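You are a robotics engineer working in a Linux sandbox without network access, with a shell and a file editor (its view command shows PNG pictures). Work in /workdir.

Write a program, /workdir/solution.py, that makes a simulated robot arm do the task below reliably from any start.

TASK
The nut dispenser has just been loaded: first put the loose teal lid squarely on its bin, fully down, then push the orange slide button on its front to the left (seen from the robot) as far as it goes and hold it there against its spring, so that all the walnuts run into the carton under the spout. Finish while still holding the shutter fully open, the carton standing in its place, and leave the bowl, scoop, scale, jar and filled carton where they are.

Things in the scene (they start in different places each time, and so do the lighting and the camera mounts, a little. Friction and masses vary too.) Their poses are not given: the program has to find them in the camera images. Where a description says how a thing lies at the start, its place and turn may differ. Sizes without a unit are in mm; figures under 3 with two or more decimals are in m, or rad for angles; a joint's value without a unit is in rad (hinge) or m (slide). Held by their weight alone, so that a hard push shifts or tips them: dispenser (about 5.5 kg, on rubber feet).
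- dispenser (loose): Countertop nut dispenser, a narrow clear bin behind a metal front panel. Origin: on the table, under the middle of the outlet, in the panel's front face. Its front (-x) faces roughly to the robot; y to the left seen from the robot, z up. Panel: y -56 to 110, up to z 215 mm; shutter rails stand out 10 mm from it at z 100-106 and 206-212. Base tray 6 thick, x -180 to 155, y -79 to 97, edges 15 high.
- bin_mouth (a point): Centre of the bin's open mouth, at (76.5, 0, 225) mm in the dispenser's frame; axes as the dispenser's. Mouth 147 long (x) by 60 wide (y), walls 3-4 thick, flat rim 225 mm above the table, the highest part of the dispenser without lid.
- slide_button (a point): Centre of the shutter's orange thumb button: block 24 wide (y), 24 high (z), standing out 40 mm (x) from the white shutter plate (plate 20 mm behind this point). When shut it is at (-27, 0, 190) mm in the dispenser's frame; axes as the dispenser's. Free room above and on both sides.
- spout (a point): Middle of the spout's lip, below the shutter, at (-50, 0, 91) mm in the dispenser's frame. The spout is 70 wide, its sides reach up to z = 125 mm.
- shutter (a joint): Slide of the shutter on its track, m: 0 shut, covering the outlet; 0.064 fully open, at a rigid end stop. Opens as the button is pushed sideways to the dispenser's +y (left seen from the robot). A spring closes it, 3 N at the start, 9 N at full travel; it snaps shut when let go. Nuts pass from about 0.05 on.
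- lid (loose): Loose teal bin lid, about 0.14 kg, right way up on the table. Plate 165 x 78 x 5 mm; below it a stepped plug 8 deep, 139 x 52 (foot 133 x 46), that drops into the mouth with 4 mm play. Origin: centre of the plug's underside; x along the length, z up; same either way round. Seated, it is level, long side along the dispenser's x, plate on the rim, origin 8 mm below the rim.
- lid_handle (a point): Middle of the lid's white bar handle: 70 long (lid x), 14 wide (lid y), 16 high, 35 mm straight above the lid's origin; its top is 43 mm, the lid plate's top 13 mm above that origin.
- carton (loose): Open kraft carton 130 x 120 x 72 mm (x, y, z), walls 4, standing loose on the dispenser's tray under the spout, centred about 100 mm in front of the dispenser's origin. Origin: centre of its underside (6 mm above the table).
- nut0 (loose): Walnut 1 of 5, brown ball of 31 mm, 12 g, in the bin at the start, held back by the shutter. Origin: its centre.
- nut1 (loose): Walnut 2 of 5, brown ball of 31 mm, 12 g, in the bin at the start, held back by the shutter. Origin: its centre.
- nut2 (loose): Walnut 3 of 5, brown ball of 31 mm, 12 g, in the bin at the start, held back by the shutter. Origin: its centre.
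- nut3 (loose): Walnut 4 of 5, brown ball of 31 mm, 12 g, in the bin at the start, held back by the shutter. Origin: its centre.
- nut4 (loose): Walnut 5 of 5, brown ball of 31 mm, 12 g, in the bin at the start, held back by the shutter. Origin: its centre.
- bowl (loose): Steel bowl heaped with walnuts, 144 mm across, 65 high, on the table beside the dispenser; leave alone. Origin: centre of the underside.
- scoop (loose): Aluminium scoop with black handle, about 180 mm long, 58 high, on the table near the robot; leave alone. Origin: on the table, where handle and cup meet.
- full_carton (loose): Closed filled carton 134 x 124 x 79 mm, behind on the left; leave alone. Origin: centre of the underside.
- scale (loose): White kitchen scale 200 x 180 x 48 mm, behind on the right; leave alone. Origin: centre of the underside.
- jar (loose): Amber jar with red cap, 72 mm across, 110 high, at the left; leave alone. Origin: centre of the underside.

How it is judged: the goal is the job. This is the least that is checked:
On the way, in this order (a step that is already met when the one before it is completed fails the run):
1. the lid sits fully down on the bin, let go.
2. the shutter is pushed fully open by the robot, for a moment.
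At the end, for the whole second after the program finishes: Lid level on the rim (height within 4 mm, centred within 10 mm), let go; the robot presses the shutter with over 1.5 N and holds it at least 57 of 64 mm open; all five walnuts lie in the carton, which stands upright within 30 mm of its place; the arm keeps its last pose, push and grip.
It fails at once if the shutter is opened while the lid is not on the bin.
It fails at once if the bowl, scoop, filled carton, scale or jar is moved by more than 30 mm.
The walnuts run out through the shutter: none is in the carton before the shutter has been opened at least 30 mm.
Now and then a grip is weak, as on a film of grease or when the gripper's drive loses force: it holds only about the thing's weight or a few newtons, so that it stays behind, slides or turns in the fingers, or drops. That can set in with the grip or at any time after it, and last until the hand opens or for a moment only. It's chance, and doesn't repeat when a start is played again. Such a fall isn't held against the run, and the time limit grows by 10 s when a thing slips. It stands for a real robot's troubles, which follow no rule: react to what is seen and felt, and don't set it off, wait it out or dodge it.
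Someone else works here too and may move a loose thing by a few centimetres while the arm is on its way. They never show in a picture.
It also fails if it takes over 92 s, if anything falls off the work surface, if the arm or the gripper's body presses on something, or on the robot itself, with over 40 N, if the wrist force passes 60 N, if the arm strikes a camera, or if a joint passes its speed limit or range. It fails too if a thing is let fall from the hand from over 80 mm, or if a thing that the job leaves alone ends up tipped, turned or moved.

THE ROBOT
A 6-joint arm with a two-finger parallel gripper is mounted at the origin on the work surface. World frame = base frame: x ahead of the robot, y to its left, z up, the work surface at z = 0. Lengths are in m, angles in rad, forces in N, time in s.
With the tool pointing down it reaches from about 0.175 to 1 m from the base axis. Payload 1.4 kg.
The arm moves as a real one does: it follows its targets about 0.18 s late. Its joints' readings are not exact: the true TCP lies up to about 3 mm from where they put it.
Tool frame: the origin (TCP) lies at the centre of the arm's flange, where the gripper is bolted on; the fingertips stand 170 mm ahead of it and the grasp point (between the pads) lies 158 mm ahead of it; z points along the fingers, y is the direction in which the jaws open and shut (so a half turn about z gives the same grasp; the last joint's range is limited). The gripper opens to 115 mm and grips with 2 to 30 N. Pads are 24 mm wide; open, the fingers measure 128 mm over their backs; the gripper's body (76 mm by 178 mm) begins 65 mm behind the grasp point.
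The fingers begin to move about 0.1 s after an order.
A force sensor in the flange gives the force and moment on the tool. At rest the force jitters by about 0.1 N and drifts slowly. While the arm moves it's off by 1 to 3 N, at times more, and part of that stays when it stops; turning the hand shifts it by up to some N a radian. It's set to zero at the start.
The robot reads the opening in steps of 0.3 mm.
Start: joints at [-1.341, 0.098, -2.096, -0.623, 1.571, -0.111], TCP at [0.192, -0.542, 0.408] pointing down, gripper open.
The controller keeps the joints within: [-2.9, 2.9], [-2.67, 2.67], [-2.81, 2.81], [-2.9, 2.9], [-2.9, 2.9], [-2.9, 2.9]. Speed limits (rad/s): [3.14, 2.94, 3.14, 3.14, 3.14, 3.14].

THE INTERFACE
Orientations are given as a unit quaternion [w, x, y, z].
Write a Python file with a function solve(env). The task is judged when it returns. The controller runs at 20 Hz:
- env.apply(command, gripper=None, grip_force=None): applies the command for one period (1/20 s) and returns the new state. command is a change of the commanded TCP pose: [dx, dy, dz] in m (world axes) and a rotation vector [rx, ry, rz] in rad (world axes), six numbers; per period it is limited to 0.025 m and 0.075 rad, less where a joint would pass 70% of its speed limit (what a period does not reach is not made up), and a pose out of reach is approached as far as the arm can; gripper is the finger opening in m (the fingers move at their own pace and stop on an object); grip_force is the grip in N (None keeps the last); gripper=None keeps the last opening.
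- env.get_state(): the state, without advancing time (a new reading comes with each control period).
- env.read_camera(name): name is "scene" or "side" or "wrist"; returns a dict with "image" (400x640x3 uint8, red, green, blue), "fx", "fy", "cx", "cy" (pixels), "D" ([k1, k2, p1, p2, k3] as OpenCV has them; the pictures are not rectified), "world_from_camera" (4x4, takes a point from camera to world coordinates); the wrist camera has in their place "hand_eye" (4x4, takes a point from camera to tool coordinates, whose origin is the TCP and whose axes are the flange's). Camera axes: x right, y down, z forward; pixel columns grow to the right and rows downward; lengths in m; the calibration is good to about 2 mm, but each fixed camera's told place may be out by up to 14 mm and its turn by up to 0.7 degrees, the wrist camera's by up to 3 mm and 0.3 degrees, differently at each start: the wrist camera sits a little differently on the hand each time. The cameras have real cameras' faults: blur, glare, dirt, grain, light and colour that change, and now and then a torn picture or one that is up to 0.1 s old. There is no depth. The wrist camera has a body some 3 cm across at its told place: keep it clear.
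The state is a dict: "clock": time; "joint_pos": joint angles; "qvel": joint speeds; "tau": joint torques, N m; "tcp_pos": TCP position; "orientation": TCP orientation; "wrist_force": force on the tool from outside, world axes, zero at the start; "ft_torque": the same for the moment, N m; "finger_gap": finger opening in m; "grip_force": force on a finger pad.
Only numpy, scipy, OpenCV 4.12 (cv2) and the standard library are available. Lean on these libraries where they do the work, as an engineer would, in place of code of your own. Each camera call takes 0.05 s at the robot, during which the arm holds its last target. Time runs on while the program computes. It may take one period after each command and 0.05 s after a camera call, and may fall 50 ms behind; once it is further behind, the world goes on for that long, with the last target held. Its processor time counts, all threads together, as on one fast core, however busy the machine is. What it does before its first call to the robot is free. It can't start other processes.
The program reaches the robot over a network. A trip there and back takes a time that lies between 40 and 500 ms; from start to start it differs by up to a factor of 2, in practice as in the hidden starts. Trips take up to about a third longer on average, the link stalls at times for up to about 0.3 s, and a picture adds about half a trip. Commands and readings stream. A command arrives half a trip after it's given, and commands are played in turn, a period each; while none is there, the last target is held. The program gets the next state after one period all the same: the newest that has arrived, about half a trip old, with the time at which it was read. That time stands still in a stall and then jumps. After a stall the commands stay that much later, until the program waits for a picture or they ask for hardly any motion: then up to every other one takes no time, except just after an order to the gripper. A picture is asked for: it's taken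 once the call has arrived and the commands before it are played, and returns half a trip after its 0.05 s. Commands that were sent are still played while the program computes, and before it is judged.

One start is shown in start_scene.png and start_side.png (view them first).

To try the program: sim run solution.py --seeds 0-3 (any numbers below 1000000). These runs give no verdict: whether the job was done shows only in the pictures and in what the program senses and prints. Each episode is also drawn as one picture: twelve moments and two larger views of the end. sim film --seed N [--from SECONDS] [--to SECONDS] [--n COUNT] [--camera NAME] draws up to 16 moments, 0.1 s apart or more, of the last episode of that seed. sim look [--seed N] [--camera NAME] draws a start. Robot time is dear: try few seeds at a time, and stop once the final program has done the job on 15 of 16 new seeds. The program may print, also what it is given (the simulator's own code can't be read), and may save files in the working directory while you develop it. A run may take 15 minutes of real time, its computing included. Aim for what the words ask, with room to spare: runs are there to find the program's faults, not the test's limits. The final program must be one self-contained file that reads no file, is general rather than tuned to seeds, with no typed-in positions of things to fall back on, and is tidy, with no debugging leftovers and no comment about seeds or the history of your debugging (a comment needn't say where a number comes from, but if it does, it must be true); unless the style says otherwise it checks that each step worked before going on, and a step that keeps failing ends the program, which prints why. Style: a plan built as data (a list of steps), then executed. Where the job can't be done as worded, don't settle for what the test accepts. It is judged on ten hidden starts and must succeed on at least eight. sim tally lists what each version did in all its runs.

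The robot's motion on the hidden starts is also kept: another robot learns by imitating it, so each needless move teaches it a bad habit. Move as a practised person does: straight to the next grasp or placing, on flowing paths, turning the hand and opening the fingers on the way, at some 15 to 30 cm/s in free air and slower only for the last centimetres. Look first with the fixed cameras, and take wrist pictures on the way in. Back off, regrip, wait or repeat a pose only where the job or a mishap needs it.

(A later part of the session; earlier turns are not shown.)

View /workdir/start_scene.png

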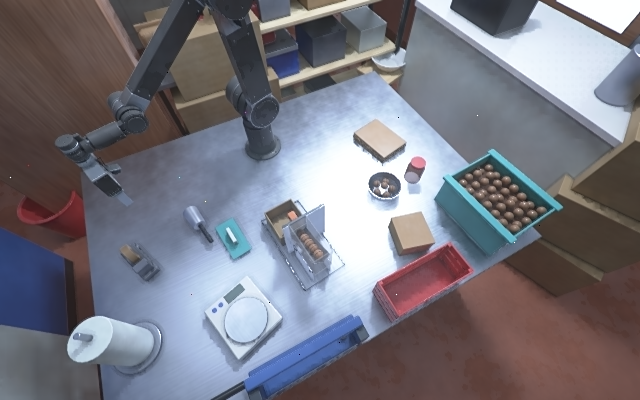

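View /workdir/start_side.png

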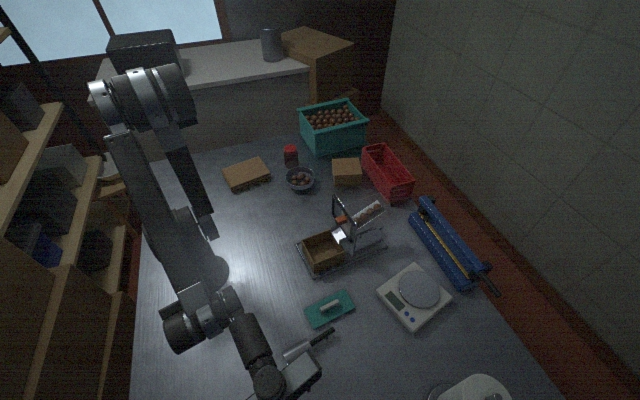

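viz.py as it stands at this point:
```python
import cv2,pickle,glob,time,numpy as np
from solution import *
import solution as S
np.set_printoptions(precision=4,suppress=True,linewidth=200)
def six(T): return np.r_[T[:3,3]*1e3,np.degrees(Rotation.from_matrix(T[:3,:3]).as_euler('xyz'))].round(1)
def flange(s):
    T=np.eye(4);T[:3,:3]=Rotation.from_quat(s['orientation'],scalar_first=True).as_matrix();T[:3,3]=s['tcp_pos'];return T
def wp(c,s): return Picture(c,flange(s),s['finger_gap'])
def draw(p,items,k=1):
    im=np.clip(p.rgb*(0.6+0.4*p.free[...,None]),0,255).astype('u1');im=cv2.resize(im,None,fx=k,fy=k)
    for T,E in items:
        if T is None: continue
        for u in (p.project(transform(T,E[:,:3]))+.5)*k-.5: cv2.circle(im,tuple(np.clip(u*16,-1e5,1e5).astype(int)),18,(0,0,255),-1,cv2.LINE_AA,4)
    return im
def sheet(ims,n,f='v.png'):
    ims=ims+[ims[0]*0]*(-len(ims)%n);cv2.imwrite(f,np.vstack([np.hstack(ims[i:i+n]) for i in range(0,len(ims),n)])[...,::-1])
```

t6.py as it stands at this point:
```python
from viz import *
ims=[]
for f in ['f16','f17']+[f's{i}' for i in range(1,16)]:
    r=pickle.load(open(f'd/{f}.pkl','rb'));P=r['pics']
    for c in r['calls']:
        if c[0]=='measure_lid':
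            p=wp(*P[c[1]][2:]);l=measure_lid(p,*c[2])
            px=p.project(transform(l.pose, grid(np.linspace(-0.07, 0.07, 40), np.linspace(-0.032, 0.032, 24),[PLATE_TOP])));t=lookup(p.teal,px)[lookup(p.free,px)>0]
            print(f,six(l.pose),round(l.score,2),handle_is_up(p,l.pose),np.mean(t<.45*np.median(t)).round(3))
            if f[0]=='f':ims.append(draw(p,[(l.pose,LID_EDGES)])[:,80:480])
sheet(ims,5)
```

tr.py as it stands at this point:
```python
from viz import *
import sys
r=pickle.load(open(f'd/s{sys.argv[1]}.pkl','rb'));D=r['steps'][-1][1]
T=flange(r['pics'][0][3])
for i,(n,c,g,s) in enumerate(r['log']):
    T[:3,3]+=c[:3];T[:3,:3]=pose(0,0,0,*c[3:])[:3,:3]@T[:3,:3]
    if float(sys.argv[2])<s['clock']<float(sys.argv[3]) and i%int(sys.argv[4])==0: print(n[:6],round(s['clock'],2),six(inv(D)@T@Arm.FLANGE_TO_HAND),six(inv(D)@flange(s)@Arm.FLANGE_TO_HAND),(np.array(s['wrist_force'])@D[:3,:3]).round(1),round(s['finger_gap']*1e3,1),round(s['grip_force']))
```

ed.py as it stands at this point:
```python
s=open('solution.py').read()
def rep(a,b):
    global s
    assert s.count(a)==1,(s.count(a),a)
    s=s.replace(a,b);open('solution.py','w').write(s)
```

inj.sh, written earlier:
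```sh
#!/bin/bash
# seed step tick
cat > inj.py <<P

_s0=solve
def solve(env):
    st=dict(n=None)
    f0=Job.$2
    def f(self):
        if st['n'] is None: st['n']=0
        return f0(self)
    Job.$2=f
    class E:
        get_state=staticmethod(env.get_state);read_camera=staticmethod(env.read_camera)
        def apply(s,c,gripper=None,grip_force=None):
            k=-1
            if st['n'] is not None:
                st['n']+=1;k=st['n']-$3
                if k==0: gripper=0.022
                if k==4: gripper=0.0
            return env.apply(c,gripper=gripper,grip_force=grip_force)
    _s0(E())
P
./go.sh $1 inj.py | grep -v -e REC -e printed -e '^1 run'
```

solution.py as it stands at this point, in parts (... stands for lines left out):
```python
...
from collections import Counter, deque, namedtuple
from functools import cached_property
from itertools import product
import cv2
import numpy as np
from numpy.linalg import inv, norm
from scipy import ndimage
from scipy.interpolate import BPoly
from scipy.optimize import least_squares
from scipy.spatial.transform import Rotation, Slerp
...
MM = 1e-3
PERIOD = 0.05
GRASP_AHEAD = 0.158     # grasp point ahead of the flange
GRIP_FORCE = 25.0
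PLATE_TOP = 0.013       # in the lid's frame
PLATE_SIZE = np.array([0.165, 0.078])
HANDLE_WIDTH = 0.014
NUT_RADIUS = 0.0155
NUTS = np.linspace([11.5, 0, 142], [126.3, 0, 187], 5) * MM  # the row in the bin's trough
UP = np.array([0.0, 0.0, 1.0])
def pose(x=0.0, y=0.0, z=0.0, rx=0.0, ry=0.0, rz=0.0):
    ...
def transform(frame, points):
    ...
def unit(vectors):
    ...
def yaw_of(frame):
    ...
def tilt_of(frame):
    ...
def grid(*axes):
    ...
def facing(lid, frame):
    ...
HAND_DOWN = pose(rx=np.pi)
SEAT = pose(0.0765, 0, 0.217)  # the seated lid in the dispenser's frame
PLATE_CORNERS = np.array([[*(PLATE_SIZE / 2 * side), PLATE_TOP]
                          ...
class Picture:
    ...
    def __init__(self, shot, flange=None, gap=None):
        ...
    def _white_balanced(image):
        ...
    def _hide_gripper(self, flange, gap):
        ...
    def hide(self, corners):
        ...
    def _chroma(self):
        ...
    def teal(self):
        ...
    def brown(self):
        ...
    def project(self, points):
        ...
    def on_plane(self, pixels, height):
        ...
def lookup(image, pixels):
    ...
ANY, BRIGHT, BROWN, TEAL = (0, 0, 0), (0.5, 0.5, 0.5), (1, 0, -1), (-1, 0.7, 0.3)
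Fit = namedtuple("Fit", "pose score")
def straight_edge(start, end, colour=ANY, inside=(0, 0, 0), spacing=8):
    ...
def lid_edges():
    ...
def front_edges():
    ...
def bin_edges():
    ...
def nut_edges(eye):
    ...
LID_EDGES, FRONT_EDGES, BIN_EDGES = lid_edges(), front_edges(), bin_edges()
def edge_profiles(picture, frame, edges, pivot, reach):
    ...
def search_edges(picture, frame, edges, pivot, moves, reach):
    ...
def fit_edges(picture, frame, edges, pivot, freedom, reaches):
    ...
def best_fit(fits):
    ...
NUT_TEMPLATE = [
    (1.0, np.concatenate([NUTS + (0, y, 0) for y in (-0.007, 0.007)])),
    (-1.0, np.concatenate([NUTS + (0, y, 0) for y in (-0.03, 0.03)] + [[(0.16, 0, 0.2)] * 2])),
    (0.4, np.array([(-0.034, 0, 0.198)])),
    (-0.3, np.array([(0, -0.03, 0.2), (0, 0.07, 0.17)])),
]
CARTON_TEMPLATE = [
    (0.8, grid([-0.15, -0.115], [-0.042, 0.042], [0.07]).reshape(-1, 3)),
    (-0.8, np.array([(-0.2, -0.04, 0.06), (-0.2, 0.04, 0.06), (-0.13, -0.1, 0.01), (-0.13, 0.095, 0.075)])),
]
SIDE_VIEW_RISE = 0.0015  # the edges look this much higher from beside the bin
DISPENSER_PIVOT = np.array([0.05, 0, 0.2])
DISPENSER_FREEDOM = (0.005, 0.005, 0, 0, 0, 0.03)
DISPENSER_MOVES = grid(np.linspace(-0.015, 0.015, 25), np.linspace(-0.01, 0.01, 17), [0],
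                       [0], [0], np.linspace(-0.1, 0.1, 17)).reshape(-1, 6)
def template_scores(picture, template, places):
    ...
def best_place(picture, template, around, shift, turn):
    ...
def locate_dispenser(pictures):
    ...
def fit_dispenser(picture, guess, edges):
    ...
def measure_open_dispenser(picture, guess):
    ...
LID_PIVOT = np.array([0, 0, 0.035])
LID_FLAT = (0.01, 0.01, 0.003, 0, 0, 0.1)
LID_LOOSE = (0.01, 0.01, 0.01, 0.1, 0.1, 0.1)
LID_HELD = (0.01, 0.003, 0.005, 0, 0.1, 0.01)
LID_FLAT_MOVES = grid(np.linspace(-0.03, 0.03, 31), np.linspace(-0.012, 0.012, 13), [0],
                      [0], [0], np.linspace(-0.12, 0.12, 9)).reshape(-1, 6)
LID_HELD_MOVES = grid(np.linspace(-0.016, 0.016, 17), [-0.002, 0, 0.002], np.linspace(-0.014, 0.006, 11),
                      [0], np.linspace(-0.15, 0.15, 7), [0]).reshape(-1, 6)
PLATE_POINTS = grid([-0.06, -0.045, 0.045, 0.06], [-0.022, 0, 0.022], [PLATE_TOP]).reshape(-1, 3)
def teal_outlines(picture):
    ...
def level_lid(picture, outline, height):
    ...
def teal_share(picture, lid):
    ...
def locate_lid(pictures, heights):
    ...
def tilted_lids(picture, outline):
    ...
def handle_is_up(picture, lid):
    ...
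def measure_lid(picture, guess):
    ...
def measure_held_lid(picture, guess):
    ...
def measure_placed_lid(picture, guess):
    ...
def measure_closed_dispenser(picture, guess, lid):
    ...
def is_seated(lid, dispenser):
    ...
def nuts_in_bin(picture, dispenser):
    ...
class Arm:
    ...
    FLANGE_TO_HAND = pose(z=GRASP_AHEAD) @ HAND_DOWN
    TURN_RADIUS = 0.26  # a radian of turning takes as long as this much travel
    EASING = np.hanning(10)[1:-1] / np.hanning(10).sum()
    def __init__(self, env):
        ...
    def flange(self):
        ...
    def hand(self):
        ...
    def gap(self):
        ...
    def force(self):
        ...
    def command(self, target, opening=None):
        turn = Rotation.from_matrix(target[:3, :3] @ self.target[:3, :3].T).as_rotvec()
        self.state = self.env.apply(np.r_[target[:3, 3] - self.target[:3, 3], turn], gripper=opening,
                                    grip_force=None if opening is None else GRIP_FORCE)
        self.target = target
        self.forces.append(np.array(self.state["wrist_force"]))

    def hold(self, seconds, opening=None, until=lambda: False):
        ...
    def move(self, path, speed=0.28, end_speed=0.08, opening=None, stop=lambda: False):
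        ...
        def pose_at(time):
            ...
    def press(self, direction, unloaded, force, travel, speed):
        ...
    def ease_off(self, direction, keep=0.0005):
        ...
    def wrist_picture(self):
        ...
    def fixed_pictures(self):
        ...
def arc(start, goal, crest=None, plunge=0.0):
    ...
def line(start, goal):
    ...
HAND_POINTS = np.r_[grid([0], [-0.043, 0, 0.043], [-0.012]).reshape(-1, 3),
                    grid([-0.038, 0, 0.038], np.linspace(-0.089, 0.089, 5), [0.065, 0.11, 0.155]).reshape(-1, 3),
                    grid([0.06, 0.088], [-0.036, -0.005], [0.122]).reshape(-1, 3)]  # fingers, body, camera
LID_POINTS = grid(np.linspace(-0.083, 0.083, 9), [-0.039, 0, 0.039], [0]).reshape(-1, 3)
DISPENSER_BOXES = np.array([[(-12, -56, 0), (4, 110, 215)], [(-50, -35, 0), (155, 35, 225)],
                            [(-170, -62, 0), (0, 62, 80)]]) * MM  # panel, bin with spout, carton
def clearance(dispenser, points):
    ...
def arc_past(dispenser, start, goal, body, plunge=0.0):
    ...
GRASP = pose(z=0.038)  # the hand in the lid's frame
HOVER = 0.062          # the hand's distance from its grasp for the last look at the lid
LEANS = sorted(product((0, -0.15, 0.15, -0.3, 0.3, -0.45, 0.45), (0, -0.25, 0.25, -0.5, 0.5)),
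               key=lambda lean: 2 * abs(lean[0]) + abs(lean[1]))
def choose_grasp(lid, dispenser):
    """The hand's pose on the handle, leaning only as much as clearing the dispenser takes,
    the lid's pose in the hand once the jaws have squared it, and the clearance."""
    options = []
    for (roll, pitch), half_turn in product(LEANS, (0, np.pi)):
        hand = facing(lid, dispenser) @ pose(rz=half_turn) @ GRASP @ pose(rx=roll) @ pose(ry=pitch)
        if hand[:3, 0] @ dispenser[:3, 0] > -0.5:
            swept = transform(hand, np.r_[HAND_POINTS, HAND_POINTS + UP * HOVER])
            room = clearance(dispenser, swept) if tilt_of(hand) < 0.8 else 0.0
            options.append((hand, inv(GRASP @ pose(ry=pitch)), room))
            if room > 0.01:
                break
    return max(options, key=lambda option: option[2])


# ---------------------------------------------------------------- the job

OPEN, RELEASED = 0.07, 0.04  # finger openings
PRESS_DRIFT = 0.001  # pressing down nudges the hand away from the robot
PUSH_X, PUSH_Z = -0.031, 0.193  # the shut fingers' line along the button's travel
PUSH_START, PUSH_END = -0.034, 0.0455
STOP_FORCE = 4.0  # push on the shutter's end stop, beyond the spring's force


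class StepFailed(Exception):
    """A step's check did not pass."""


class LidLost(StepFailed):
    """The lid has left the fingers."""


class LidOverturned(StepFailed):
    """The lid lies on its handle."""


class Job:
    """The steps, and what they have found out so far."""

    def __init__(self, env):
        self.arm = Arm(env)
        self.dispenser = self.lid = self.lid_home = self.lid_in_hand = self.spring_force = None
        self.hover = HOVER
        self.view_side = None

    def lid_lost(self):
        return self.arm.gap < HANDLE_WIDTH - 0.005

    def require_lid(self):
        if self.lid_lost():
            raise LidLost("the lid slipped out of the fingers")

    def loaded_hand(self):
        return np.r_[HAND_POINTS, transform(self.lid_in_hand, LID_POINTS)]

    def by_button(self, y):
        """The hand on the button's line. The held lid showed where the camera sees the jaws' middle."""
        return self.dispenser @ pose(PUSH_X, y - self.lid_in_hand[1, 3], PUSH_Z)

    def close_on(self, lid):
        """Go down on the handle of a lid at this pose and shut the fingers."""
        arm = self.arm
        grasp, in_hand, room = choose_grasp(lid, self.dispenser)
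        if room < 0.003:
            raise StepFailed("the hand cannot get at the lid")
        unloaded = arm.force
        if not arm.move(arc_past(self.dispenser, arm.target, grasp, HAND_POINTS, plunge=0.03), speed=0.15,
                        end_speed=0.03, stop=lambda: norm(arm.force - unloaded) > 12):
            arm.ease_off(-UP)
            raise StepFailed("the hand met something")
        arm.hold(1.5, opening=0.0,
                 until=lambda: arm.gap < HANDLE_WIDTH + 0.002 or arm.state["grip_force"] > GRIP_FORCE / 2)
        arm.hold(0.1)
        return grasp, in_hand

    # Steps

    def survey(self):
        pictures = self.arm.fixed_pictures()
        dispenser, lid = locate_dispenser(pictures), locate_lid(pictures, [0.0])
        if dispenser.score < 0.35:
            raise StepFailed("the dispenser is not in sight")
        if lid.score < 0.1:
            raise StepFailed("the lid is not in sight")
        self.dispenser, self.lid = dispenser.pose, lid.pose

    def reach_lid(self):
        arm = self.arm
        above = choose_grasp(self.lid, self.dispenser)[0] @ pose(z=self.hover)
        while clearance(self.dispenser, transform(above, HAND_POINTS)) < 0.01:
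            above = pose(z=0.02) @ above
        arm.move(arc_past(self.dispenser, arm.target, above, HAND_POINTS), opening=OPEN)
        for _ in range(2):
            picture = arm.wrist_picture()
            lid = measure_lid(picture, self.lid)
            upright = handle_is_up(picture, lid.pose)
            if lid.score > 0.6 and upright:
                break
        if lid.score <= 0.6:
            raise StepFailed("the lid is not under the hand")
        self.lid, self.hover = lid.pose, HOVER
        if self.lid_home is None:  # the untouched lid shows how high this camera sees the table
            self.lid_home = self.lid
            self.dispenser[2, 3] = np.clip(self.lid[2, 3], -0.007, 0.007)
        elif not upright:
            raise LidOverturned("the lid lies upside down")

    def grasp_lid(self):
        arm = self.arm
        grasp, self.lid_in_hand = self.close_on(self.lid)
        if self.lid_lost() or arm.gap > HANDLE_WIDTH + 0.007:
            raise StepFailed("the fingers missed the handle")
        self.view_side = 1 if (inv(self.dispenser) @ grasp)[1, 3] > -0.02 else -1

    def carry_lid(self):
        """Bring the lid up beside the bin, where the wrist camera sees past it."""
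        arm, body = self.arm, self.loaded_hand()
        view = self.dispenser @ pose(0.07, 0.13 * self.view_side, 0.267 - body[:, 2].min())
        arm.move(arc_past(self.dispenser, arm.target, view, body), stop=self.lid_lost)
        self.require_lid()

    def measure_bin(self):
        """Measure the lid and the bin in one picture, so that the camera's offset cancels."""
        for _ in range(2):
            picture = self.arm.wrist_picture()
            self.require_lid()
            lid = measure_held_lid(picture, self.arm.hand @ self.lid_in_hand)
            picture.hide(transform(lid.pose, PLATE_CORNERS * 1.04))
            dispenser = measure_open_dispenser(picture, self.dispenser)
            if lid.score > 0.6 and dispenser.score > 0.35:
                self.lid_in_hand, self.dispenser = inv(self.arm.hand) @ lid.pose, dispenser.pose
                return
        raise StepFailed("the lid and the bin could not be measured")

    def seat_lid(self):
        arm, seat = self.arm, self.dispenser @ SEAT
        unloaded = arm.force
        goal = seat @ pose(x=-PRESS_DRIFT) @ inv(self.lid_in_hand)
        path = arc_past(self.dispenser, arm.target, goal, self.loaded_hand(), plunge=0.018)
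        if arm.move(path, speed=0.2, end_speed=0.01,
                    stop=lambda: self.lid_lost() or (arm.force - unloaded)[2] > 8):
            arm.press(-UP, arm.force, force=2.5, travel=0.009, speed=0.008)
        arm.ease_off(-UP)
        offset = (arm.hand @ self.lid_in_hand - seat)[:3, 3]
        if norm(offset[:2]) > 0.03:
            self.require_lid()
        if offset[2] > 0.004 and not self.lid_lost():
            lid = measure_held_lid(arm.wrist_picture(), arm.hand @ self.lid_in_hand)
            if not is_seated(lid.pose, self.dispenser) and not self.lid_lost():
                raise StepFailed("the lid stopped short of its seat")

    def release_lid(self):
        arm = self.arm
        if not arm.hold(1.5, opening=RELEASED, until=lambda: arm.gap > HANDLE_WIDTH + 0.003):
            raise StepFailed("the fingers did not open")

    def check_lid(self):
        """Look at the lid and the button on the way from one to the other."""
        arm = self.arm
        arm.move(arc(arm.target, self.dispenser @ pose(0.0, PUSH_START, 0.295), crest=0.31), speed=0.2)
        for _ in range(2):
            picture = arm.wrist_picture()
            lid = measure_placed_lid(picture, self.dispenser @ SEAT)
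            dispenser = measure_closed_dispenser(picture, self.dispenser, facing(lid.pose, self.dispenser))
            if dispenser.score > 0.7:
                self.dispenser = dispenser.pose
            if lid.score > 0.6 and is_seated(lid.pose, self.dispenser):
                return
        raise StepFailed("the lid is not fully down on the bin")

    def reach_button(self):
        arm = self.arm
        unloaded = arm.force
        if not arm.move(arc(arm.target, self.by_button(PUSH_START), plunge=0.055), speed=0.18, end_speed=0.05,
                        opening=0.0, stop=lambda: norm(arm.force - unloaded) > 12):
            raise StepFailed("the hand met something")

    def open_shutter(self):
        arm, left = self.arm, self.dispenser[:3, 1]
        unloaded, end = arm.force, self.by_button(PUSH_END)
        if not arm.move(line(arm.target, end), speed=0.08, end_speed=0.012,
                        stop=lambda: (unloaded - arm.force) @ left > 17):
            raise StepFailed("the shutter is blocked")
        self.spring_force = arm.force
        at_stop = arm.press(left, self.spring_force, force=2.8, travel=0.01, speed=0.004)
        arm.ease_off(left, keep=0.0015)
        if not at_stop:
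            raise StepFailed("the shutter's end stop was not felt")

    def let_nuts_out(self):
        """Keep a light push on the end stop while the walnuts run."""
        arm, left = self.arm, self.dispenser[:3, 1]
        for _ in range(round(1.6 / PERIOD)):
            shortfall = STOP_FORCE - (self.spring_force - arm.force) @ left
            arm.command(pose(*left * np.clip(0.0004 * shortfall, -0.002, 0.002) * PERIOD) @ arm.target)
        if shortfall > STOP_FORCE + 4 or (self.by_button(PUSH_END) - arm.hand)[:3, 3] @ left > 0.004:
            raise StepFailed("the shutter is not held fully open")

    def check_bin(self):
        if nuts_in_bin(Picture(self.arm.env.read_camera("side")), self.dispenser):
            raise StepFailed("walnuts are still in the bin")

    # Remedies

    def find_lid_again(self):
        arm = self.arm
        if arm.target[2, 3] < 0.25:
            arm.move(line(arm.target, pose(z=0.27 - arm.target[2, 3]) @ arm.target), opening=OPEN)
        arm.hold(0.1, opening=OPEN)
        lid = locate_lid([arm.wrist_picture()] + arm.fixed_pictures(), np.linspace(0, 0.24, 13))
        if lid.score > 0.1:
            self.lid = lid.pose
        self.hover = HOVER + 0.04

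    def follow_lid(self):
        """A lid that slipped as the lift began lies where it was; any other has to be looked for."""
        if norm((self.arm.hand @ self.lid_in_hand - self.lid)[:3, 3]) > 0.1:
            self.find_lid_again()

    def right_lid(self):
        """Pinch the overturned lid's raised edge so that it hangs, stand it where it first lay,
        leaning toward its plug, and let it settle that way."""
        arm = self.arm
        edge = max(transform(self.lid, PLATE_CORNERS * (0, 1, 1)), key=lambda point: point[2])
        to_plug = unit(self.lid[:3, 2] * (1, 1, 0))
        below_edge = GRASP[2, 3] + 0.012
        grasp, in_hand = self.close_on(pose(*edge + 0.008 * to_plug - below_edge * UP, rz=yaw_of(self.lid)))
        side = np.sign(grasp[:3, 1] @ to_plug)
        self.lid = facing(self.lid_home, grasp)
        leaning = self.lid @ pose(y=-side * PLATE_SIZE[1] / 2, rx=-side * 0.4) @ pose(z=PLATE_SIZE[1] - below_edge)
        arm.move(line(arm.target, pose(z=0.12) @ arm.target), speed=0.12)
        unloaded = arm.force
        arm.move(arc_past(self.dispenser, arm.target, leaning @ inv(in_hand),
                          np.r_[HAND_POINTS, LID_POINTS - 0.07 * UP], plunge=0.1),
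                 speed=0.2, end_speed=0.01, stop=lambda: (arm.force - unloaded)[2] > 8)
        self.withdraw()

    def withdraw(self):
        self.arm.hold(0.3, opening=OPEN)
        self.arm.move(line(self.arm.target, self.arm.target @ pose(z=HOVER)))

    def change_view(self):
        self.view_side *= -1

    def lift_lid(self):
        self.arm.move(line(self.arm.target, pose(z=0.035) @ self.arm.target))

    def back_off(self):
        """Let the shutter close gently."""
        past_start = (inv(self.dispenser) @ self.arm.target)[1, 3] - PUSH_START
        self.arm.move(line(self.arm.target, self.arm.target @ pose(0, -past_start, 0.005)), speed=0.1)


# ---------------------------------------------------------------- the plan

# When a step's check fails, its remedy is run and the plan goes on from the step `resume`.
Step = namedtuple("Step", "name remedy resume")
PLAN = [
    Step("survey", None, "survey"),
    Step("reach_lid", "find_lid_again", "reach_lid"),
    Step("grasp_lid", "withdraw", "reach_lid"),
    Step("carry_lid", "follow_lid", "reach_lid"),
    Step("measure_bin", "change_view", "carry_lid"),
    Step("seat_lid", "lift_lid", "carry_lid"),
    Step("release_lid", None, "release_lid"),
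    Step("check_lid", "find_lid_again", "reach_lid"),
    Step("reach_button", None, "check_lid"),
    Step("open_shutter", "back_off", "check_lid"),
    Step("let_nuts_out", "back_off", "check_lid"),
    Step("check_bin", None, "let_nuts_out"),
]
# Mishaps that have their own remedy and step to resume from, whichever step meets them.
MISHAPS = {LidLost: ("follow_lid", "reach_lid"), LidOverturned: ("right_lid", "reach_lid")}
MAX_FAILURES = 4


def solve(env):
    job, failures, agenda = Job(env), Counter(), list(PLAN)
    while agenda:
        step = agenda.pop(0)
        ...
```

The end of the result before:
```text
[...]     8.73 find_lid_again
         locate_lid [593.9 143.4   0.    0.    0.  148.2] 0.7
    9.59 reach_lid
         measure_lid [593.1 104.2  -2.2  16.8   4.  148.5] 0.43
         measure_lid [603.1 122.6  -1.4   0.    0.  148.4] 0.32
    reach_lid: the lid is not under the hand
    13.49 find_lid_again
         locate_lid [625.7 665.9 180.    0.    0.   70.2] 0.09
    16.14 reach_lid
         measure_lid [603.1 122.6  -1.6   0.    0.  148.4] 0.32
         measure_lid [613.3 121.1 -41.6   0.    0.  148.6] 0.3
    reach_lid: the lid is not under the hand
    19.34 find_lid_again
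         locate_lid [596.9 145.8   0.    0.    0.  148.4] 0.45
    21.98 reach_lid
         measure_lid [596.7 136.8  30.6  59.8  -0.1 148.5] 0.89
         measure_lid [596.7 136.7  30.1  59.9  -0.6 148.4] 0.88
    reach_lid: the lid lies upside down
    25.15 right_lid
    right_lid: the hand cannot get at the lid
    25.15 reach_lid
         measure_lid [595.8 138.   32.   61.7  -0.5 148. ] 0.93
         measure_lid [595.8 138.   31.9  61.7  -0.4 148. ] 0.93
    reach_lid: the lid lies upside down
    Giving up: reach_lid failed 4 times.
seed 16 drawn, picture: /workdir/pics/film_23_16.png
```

```bash
cd /workdir; cp d/s16.pkl d/g16.pkl; cp d/s17.pkl d/g17.pkl; cat > t6.py <<'E'
from viz import *
import sys
ims=[]
for f in sys.argv[1:]:
    r=pickle.load(open(f'd/{f}.pkl','rb'));P=r['pics'];last=-5
    for c in r['calls'][3:]:
        if c[0]=='measure_lid' and c[1]!=last+1:
            last=c[1];p=wp(*P[c[1]][2:]);t=time.process_time();l=measure_lid(p,*c[2])
            print(f,six(l.pose),round(l.score,2),handle_is_up(p,l.pose),'hand',six(flange(P[c[1]][3])@Arm.FLANGE_TO_HAND),round(time.process_time()-t,2))
            ims.append(draw(p,[(l.pose,LID_EDGES)])[:,:480])
sheet(ims,4)
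E
OMP_NUM_THREADS=1 python3 t6.py g17 g16; python3 tr.py 17 30.6 32 2
```

View /workdir/v.png

```text
g17 [516.8 170.9  78.7  46.6   8.2 164.6] 0.91 False hand [569.7 166.2 147.5  -0.  -28.7 -15.4] 0.09
g17 [406.1 271.7  -0.4   0.    0.   17. ] 0.0 True hand [389.2 254.7 100.1  -0.   -0.1  20.4] 0.05
g17 [526.4 170.8  21.7   1.5   0.1 166.2] 0.84 False hand [546.7 171.9 142.4  -0.  -14.4 -15.5] 0.07
g16 [593.1 104.2  -2.2  16.8   4.  148.5] 0.43 True hand [618.5 122.3 156.8  -9.2 -29.4 -27.5] 0.07
g16 [603.1 122.6  -1.6   0.    0.  148.4] 0.32 True hand [618.4 122.8 156.2  -9.3 -29.5 -27.4] 0.07
g16 [596.7 136.8  30.6  59.8  -0.1 148.5] 0.89 False hand [600.5 124.7 144.8 -17.7 -13.7 -27.3] 0.06
g16 [595.8 138.   32.   61.7  -0.5 148. ] 0.93 False hand [582.2 108.3 139.4 -42.5   0.1 -31.5] 0.06
right_ 30.61 [ -8.6 175.7 141.3   0.  -18.3 -10.9] [-18.5 188.5 142.8   0.  -14.4 -11.3] [-0.4 -0.8  0.5] 69.9 0
right_ 30.71 [ -0.5 167.6 138.6   0.1 -21.6 -10.6] [-17.4 187.4 143.5   0.  -14.9 -11.2] [-1.3  0.1  0.1] 69.9 0
right_ 30.81 [  7.4 159.2 132.2   0.  -24.8 -10.2] [-13.6 183.3 144.4   0.1 -16.4 -11.1] [ 0.4 -1.7  0.1] 69.9 0
right_ 30.9 [ 13.1 152.6 121.3   0.  -27.2  -9.9] [ -8.  177.5 144.    0.2 -18.6 -10.9] [-0.5 -1.2 -0.9] 69.9 0
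right_ 31.01 [ 15.6 148.5 108.2   0.  -28.3  -9.8] [ -0.  169.3 140.6   0.2 -21.7 -10.5] [-0.1 -0.2 -0.2] 69.9 0
right_ 31.11 [ 16.3 146.3  93.8  -0.  -28.6  -9.7] [  7.2 161.5 133.6   0.2 -24.6 -10.2] [-0.4 -1.4 -0. ] 69.9 0
right_ 31.21 [ 16.3 145.3  78.8  -0.  -28.6  -9.7] [ 11.3 154.7 121.4   0.1 -26.6 -10. ] [-1.1 -1.   0.2] 69.9 0
right_ 31.31 [ 18.3 144.8  66.2  -0.  -28.6  -9.7] [ 14.1 150.6 110.    0.1 -28.2  -9.9] [-26.5   9.2  27.6] 69.9 15
right_ 31.41 [ 20.7 144.4  61.6  -0.  -28.6  -9.7] [ 17.  150.4 102.7   0.6 -29.8  -9.9] [-32.3  12.5  39.7] 69.9 21
```

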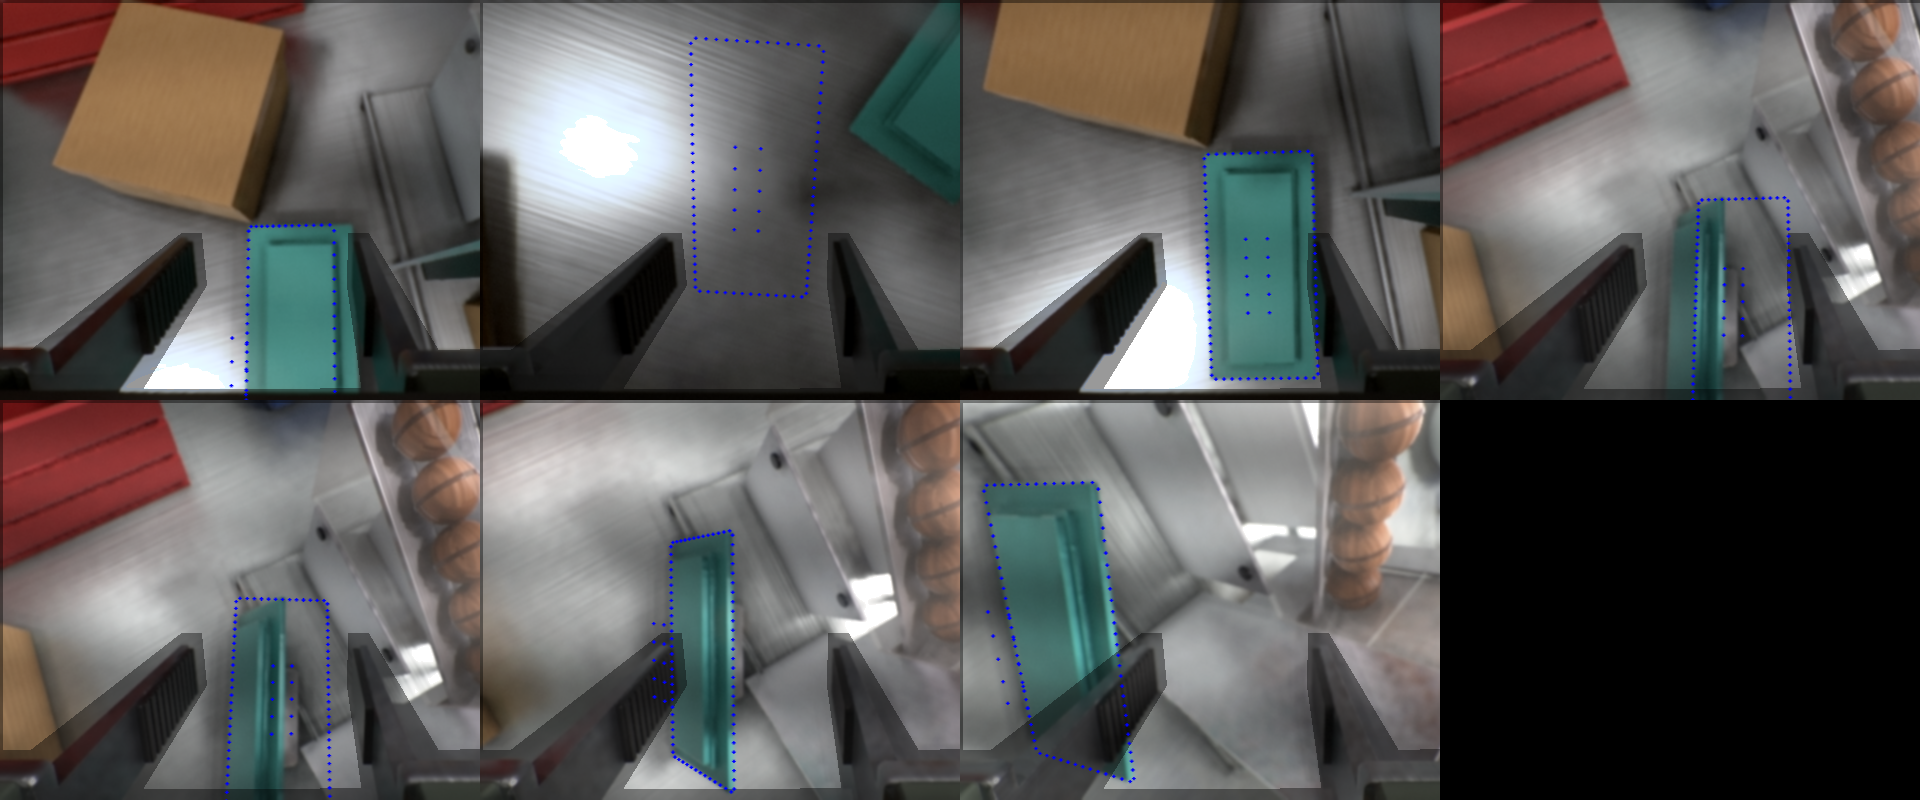

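```bash
cd /workdir; python3 - <<'E'
import ed
from ed import rep
rep('''        self.state = self.env.apply(np.r_[target[:3, 3] - self.target[:3, 3], turn], gripper=opening,
''','''        shift = transform(target, UP * GRASP_AHEAD) - transform(self.target, UP * GRASP_AHEAD)  # of the flange
        self.state = self.env.apply(np.r_[shift, turn], gripper=opening,
''')
s=ed.s
rep(s[s.index("    def close_on("):s.index("    # Steps")],'''    def descend_on(self, lid, speed):
        """Go down to the handle of a lid at this pose; returns that pose as seen from the hand."""
        arm = self.arm
        grasp, in_hand, room = choose_grasp(lid, self.dispenser)
        if room < 0.003:
            raise StepFailed("the hand cannot get at the lid")
        unloaded = arm.force
        if not arm.move(arc_past(self.dispenser, arm.target, grasp, HAND_POINTS, plunge=0.03), speed,
                        end_speed=0.03, stop=lambda: norm(arm.force - unloaded) > BUMP_FORCE):
            arm.ease_off(-UP)
            raise StepFailed("the hand met something")
        return in_hand

    def shut_fingers(self):
        arm = self.arm
        arm.hold(1.5, opening=0.0,
                 until=lambda: arm.gap < HANDLE_WIDTH + 0.002 or arm.state["grip_force"] > 0.8 * GRIP_FORCE)
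        arm.hold(0.1)

''')
rep('''        grasp, self.lid_in_hand = self.close_on(self.lid)
''','''        self.lid_in_hand = self.descend_on(self.lid, speed=0.15)
        self.shut_fingers()
''')
rep("(inv(self.dispenser) @ grasp)[1, 3]","(inv(self.dispenser) @ arm.target)[1, 3]")
rep('''norm(arm.force - unloaded) > 12):
''','''norm(arm.force - unloaded) > BUMP_FORCE):
            arm.ease_off(-UP)
''')
rep("STOP_FORCE = ","BUMP_FORCE = 12.0  # an unexpected contact\nSTOP_FORCE = ")
s=ed.s
rep(s[s.index("    def right_lid("):s.index("    def withdraw(")],'''    def tip_lid(self):
        """Nudge the long edge nearer the bin down, so that the other one rises."""
        edge = min(transform(self.lid, PLATE_CORNERS * (0, 0.75, 1)),
                   key=lambda point: norm(point - (self.dispenser @ SEAT)[:3, 3]))
        self.shut_fingers()
        self.descend_on(pose(*edge - 0.004 * UP, rz=yaw_of(self.lid)) @ inv(GRASP), speed=0.08)
        self.lift_hand()

    def right_lid(self):
        """Pinch the overturned lid's raised edge so that it hangs, stand it where it first lay,
        leaning toward its plug, and let it settle that way."""
        if tilt_of(self.lid) < 0.3:
            return self.tip_lid()
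        arm = self.arm
        edge = max(transform(self.lid, PLATE_CORNERS * (0, 1, 1)), key=lambda point: point[2])
        to_plug = unit(self.lid[:3, 2] * (1, 1, 0))
        below_edge = GRASP[2, 3] + 0.012
        in_hand = self.descend_on(pose(*edge + 0.012 * to_plug - below_edge * UP, rz=yaw_of(self.lid)), speed=0.08)
        self.shut_fingers()
        arm.move(line(arm.target, arm.target @ pose(z=0.08)), speed=0.1)
        if arm.gap < 0.003:
            raise StepFailed("the fingers lost the lid's edge")
        side = np.sign(arm.target[:3, 1] @ to_plug)
        self.lid = facing(self.lid_home, arm.target)
        leaning = self.lid @ pose(y=-side * PLATE_SIZE[1] / 2, rx=-side * 0.4) @ pose(z=PLATE_SIZE[1] - below_edge)
        unloaded = arm.force
        arm.move(arc_past(self.dispenser, arm.target, leaning @ inv(in_hand),
                          np.r_[HAND_POINTS, LID_POINTS - 0.07 * UP], plunge=0.14),
                 speed=0.2, end_speed=0.01, stop=lambda: (arm.force - unloaded)[2] > 8)
        self.withdraw()

''')
rep('''        self.arm.move(line(self.arm.target, self.arm.target @ pose(z=HOVER)))
''','''        self.lift_hand()
''')
rep('''    def lift_lid(self):
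        self.arm.move(line(self.arm.target, pose(z=0.035) @ self.arm.target))
''','''    def lift_hand(self):
        self.arm.move(line(self.arm.target, self.arm.target @ pose(z=0.05)))
''')
rep('"lift_lid"','"lift_hand"');rep("MAX_FAILURES = 4","MAX_FAILURES = 5")
E
./inj.sh 17 seat_lid 2; ./inj.sh 16 carry_lid 30
```

```text
seed 17: ran (43.02 s, 0.83 s of it while the program computed)
  peaks (forces smoothed over 0.04 s; joint_speed as a share of its limit): {'wrist_N': 40.51, 'joint_speed': 0.3}
    0.0 survey
         locate_dispenser [553.3 -18.    0.    0.    0.   -5.2] 0.91
         locate_lid [402.9 250.1   0.    0.    0.   18.3] 1.85
    0.54 reach_lid
         measure_lid [388.7 254.6  -0.4   0.    0.   20.3] 0.99
    4.68 grasp_lid
    6.48 carry_lid
    8.68 measure_bin
         measure_held_lid [634.2 106.6 267.9   0.    0.6  -5.3] 0.93
         measure_open_dispenser [551.7 -17.4  -0.4   0.    0.   -4.1] 0.71
    9.22 seat_lid
    seat_lid: the lid slipped out of the fingers
    10.07 follow_lid
    10.07 find_lid_again
         locate_lid [535.9 224.7   0.    0.    0.    8.7] 2.42
    11.19 reach_lid
         measure_lid [531.  212.1  20.1  -0.4   0.9   7.8] 0.87
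         measure_lid [531.3 212.3  20.7  -0.2   0.8   7.8] 0.88
    reach_lid: the lid lies upside down
    13.9 right_lid
    17.4 reach_lid
         measure_lid [534.  214.7  21.7  42.1  -0.5   6.9] 0.89
         measure_lid [534.  214.7  21.7  42.   -0.5   7. ] 0.89
    reach_lid: the lid lies upside down
    19.12 right_lid
    24.52 withdraw
    25.52 reach_lid
         measure_lid [376.5 292.1   0.3   0.    0.   19.8] 0.89
    27.0 grasp_lid
    28.95 carry_lid
    31.2 measure_bin
         measure_held_lid [630.7 108.4 264.7  -0.   -1.6  -4. ] 0.95
         measure_open_dispenser [551.4 -17.1  -0.4   0.    0.   -4.1] 0.71
    31.85 seat_lid
    34.31 release_lid
    34.61 check_lid
         measure_lid [628.2 -21.7 215.6   0.    0.   -4.3] 0.91
         measure_placed_lid [628.2 -21.7 215.7  -0.1  -0.3  -4.4] 0.91
         measure_closed_dispenser [549.6 -16.3  -0.4   0.    0.   -3.8] 0.82
    36.16 reach_button
    37.31 open_shutter
    39.75 let_nuts_out
         nuts_in_bin False
    Done: the lid is seated, the shutter is held open and the bin is empty.
seed 17 drawn, picture: /workdir/pics/film_24_17.png
seed 16: ran (27.29 s, 1.23 s of it while the program computed)
  peaks (forces smoothed over 0.04 s; joint_speed as a share of its limit): {'wrist_N': 3.61, 'joint_speed': 0.33}; upsets: ['lid was moved 20 mm at 3.4 s']
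    0.0 survey
         locate_dispenser [565.   13.    0.    0.    0.   -2.9] 1.03
         locate_lid [404.9 290.5   0.    0.    0.    5.9] 1.88
    0.54 reach_lid
         measure_lid [399.3 280.1  -0.4   0.    0.    5.3] 1.0
    4.78 grasp_lid
    6.58 carry_lid
    carry_lid: the lid slipped out of the fingers
    8.78 follow_lid
    8.78 find_lid_again
         locate_lid [628.7 201.    0.    0.    0.  161.4] 2.87
    9.63 reach_lid
         measure_lid [607.3 195.8  -1.4   0.    0.  161.7] 0.96
    11.37 grasp_lid
    13.53 carry_lid
    15.12 measure_bin
         measure_held_lid [640.9 139.6 266.5  -0.1   2.4  -4. ] 0.29
         measure_open_dispenser [552.5  19.4  -0.4   0.    0.   -4.6] 0.51
         measure_held_lid [641.4 137.1 274.8   0.   -3.5  -4. ] 0.29
         measure_open_dispenser [552.3  19.3  -0.4   0.    0.   -4.7] 0.52
    measure_bin: the lid and the bin could not be measured
    16.17 change_view
    16.17 carry_lid
    17.67 measure_bin
         measure_held_lid [ 625.6 -114.5  279.9    0.2   -2.3   -4. ] 0.31
         measure_open_dispenser [550.6  18.4  -0.4   0.    0.   -4.2] 0.55
         measure_held_lid [ 625.5 -115.2  280.     0.2   -2.3   -4.1] 0.31
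         measure_open_dispenser [550.4  18.5  -0.4   0.    0.   -4.2] 0.54
    measure_bin: the lid and the bin could not be measured
    18.57 change_view
    18.57 carry_lid
    20.07 measure_bin
         measure_held_lid [646.3 137.5 278.2   0.4 -16.3  -4.2] 0.28
         measure_open_dispenser [552.3  19.6  -0.4   0.    0.   -4.6] 0.53
         measure_held_lid [641.4 137.1 274.1   0.   -2.9  -4. ] 0.29
         measure_open_dispenser [552.3  19.5  -0.4   0.    0.   -4.7] 0.51
    measure_bin: the lid and the bin could not be measured
    21.09 change_view
    21.09 carry_lid
    22.58 measure_bin
         measure_held_lid [ 628.8 -119.9  267.7   -0.    -0.3   -4.1] 0.24
         measure_open_dispenser [550.6  18.3  -0.4   0.    0.   -4.1] 0.52
         measure_held_lid [ 626.6 -110.4  262.     0.6   -7.3   -4.2] 0.39
         measure_open_dispenser [550.4  18.4  -0.4   0.    0.   -4.2] 0.55
    measure_bin: the lid and the bin could not be measured
    23.49 change_view
    23.49 carry_lid
    24.99 measure_bin
         measure_held_lid [641.3 138.  270.2  -0.1   2.5  -4. ] 0.27
         measure_open_dispenser [552.3  19.5  -0.4   0.    0.   -4.6] 0.53
         measure_held_lid [640.8 138.1 272.9  -0.1   5.   -3.8] 0.29
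         measure_open_dispenser [552.2  19.5  -0.4   0.    0.   -4.6] 0.51
    measure_bin: the lid and the bin could not be measured
    Giving up: measure_bin failed 5 times.
seed 16 drawn, picture: /workdir/pics/film_25_16.png
```

```bash
cd /workdir; cp d/s16.pkl d/h16.pkl; python3 tr.py 17 15.6 17 3;  python3 tr.py 17 20 25.4 4; python3 -c "
from viz import *
r=pickle.load(open('d/h16.pkl','rb'));P=r['pics'];ims=[]
for c in [c for c in r['calls'] if c[0]=='measure_held_lid'][:3:2]: ims.append(draw(wp(*P[c[1]][2:]),[(c[2][0],LID_EDGES)]));print(six(r['steps'][-1][3]))
sheet(ims,2)"
```

View /workdir/v.png

```text
right_ 15.75 [-28.2 203.8  82.7  -8.6  -0.   11.6] [-28.5 212.1 114.8  -7.1  -0.   11.7] [-1.1 -0.9  1.8] 0.3 0
right_ 15.9 [-28.2 202.9  70.8  -8.6  -0.   11.6] [-28.4 208.2 103.7  -8.   -0.   11.7] [-1.3 -1.   0.8] 0.3 0
right_ 16.05 [-28.2 202.5  58.8  -8.6  -0.   11.6] [-28.2 205.5  92.1  -8.4  -0.1  11.6] [-1.8 -1.8  0.7] 0.3 0
right_ 16.2 [-27.8 200.7  46.9  -8.6  -0.   11.6] [-28.  203.8  80.4  -8.6  -0.1  11.6] [-1.3 -1.5  0.3] 0.3 0
right_ 16.35 [-27.5 199.2  36.8  -8.6  -0.   11.6] [-28.  203.   68.5  -8.6  -0.1  11.6] [-1.2 -0.9  0.4] 0.3 0
right_ 16.5 [-27.3 198.4  31.5  -8.6  -0.   11.6] [-28.  202.   56.4  -8.6  -0.   11.6] [-0.9 -2.3 -0. ] 0.3 0
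right_ 16.65 [-27.3 198.3  30.2  -8.6  -0.   11.6] [-28.  200.1  44.7  -8.6   0.   11.6] [-0.8 -2.3  0.5] 0.3 0
right_ 16.8 [-27.3 198.5  31.9  -8.6  -0.   11.6] [-24.7 199.9  38.8  -8.6  -0.7  11.6] [-7.9 -3.4 28.2] 0.3 10
right_ 16.94 [-27.8 200.7  47.   -8.6  -0.   11.6] [-21.  200.6  38.6  -8.6  -1.3  11.6] [-9.9 -3.4 39.2] 0.3 14
right_ 20.18 [-32.7 237.5  54.7  -0.   -0.   10.7] [-32.5 237.5  78.5  -0.   -0.   10.7] [-0.8 -1.9  0.7] 69.9 0
right_ 20.38 [-32.7 237.5  46.9  -0.   -0.   10.7] [-32.8 237.4  62.8  -0.   -0.   10.7] [-0.8 -1.8  0.8] 69.9 0
right_ 20.57 [-32.7 237.5  45.8  -0.   -0.   10.7] [-33.4 237.2  50.1  -0.    0.1  10.7] [-1.1 -1.9  1. ] 69.9 0
right_ 20.77 [-32.7 237.5  45.8  -0.   -0.   10.7] [-32.6 237.5  46.9  -0.   -0.   10.7] [-1.  -1.2  0.8] 69.9 0
right_ 20.98 [-32.7 237.5  45.8  -0.   -0.   10.7] [-32.3 237.7  47.    0.   -0.1  10.7] [-1.6 -1.2  0.8] 50.2 0
right_ 21.18 [-32.7 237.5  45.8  -0.   -0.   10.7] [-31.5 237.9  47.5  -0.   -0.3  10.7] [-2.5 -3.1  7.2] 34.2 21
right_ 21.37 [-32.7 237.5  50.5  -0.   -0.   10.7] [-31.4 237.9  47.6  -0.   -0.3  10.7] [-2.3 -3.1  6.7] 33.9 21
right_ 21.57 [-32.7 237.5  68.3  -0.   -0.   10.7] [-31.4 237.7  48.1  -0.1  -0.3  10.7] [-0.8 -4.   5.3] 33.6 21
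right_ 21.77 [-32.7 237.5  88.3  -0.   -0.   10.7] [-31.7 237.7  58.6  -0.1  -0.1  10.7] [-1.8 -3.2  3.5] 24.6 21
right_ 21.98 [-32.7 237.5 108.3  -0.   -0.   10.7] [-33.  237.8  78.1   0.1   0.   10.7] [-1.1 -2.  -2.5] 8.0 25
right_ 22.17 [-32.7 237.5 123.8  -0.   -0.   10.7] [-33.5 237.7  96.7   0.1   0.   10.7] [-1.6  0.1 -3.3] 4.6 24
right_ 22.38 [-32.7 237.5 125.8  -0.   -0.   10.7] [-32.6 237.8 117.    0.   -0.1  10.7] [-2.1 -1.4 -1.3] 4.6 25
right_ 22.57 [-33.7 237.4 135.1  -0.   -0.   10.7] [-32.3 237.9 125.8   0.   -0.2  10.7] [-1.2 -1.3 -0.4] 4.6 25
right_ 22.77 [-53.8 235.  163.5   2.9   0.3  12.4] [-33.8 237.3 126.9  -0.    0.2  10.7] [-1.3 -1.2 -1.3] 4.6 25
right_ 22.98 [-88.3 230.8 179.4  10.4   0.7  16.8] [-40.7 237.8 148.9   1.1   0.1  11.5] [-0.4 -0.9 -0.8] 4.6 25
right_ 23.18 [-123.8  226.6  186.8   18.     0.5   21.2] [-68.8 234.5 173.6   6.5   0.3  14.7] [-1.3 -1.7 -0.1] 4.6 25
right_ 23.37 [-161.8  222.7  188.    22.9   -0.    24.1] [-100.2  229.9  184.4   13.     0.5   18.5] [-1.3 -1.4 -0.8] 4.6 25
right_ 23.57 [-168.2  236.9  151.2   22.9   -0.    24.1] [-136.1  225.2  189.5   19.9    0.2   22.5] [-1.8 -3.1 -2.7] 4.6 25
right_ 23.77 [-174.5  251.2  114.3   22.9   -0.    24.1] [-159.3  228.5  179.6   22.3   -0.8   23.8] [-2.1 -2.9 -0.7] 4.6 25
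right_ 23.98 [-179.4  262.1   85.9   22.9   -0.    24.1] [-167.8  241.8  142.1   22.8   -0.4   24. ] [-1.7 -2.  -0.6] 4.6 25
right_ 24.18 [-182.1  268.2   70.3   22.9   -0.    24.1] [-174.7  255.   105.9   22.8   -0.2   24.1] [-0.9 -2.7 -1.9] 4.6 25
right_ 24.38 [-183.6  271.4   61.9   22.9   -0.    24.1] [-179.7  264.1   81.    22.9    0.    24.1] [-1.4 -1.9 -1.4] 4.6 25
withdr 24.57 [-183.8  271.8   60.8   22.9   -0.    24.1] [-180.1  270.1   70.2   23.    -0.5   24.1] [-0.5 -4.5 11.9] 4.9 28
withdr 24.77 [-183.8  271.8   60.8   22.9   -0.    24.1] [-181.1  272.3   64.4   23.    -0.5   24.1] [ 0.4 -2.8  8.1] 5.5 30
withdr 24.98 [-183.   270.1   65.2   22.9   -0.    24.1] [-182.6  272.1   62.4   22.9   -0.2   24.1] [-0.8 -1.8  1.3] 29.3 0
withdr 25.18 [-178.7  260.6   89.9   22.9   -0.    24.1] [-183.3  271.9   61.9   22.9   -0.1   24.1] [-0.7 -1.5  1.3] 60.7 0
withdr 25.38 [-176.1  254.7  105.3   22.9   -0.    24.1] [-183.   266.9   72.    22.9    0.3   24.2] [-2.  -2.5  0.1] 69.9 0
[  0.   0. -38.   0.   0.   0.]
[  0.   0. -38.   0.   0.   0.]
```

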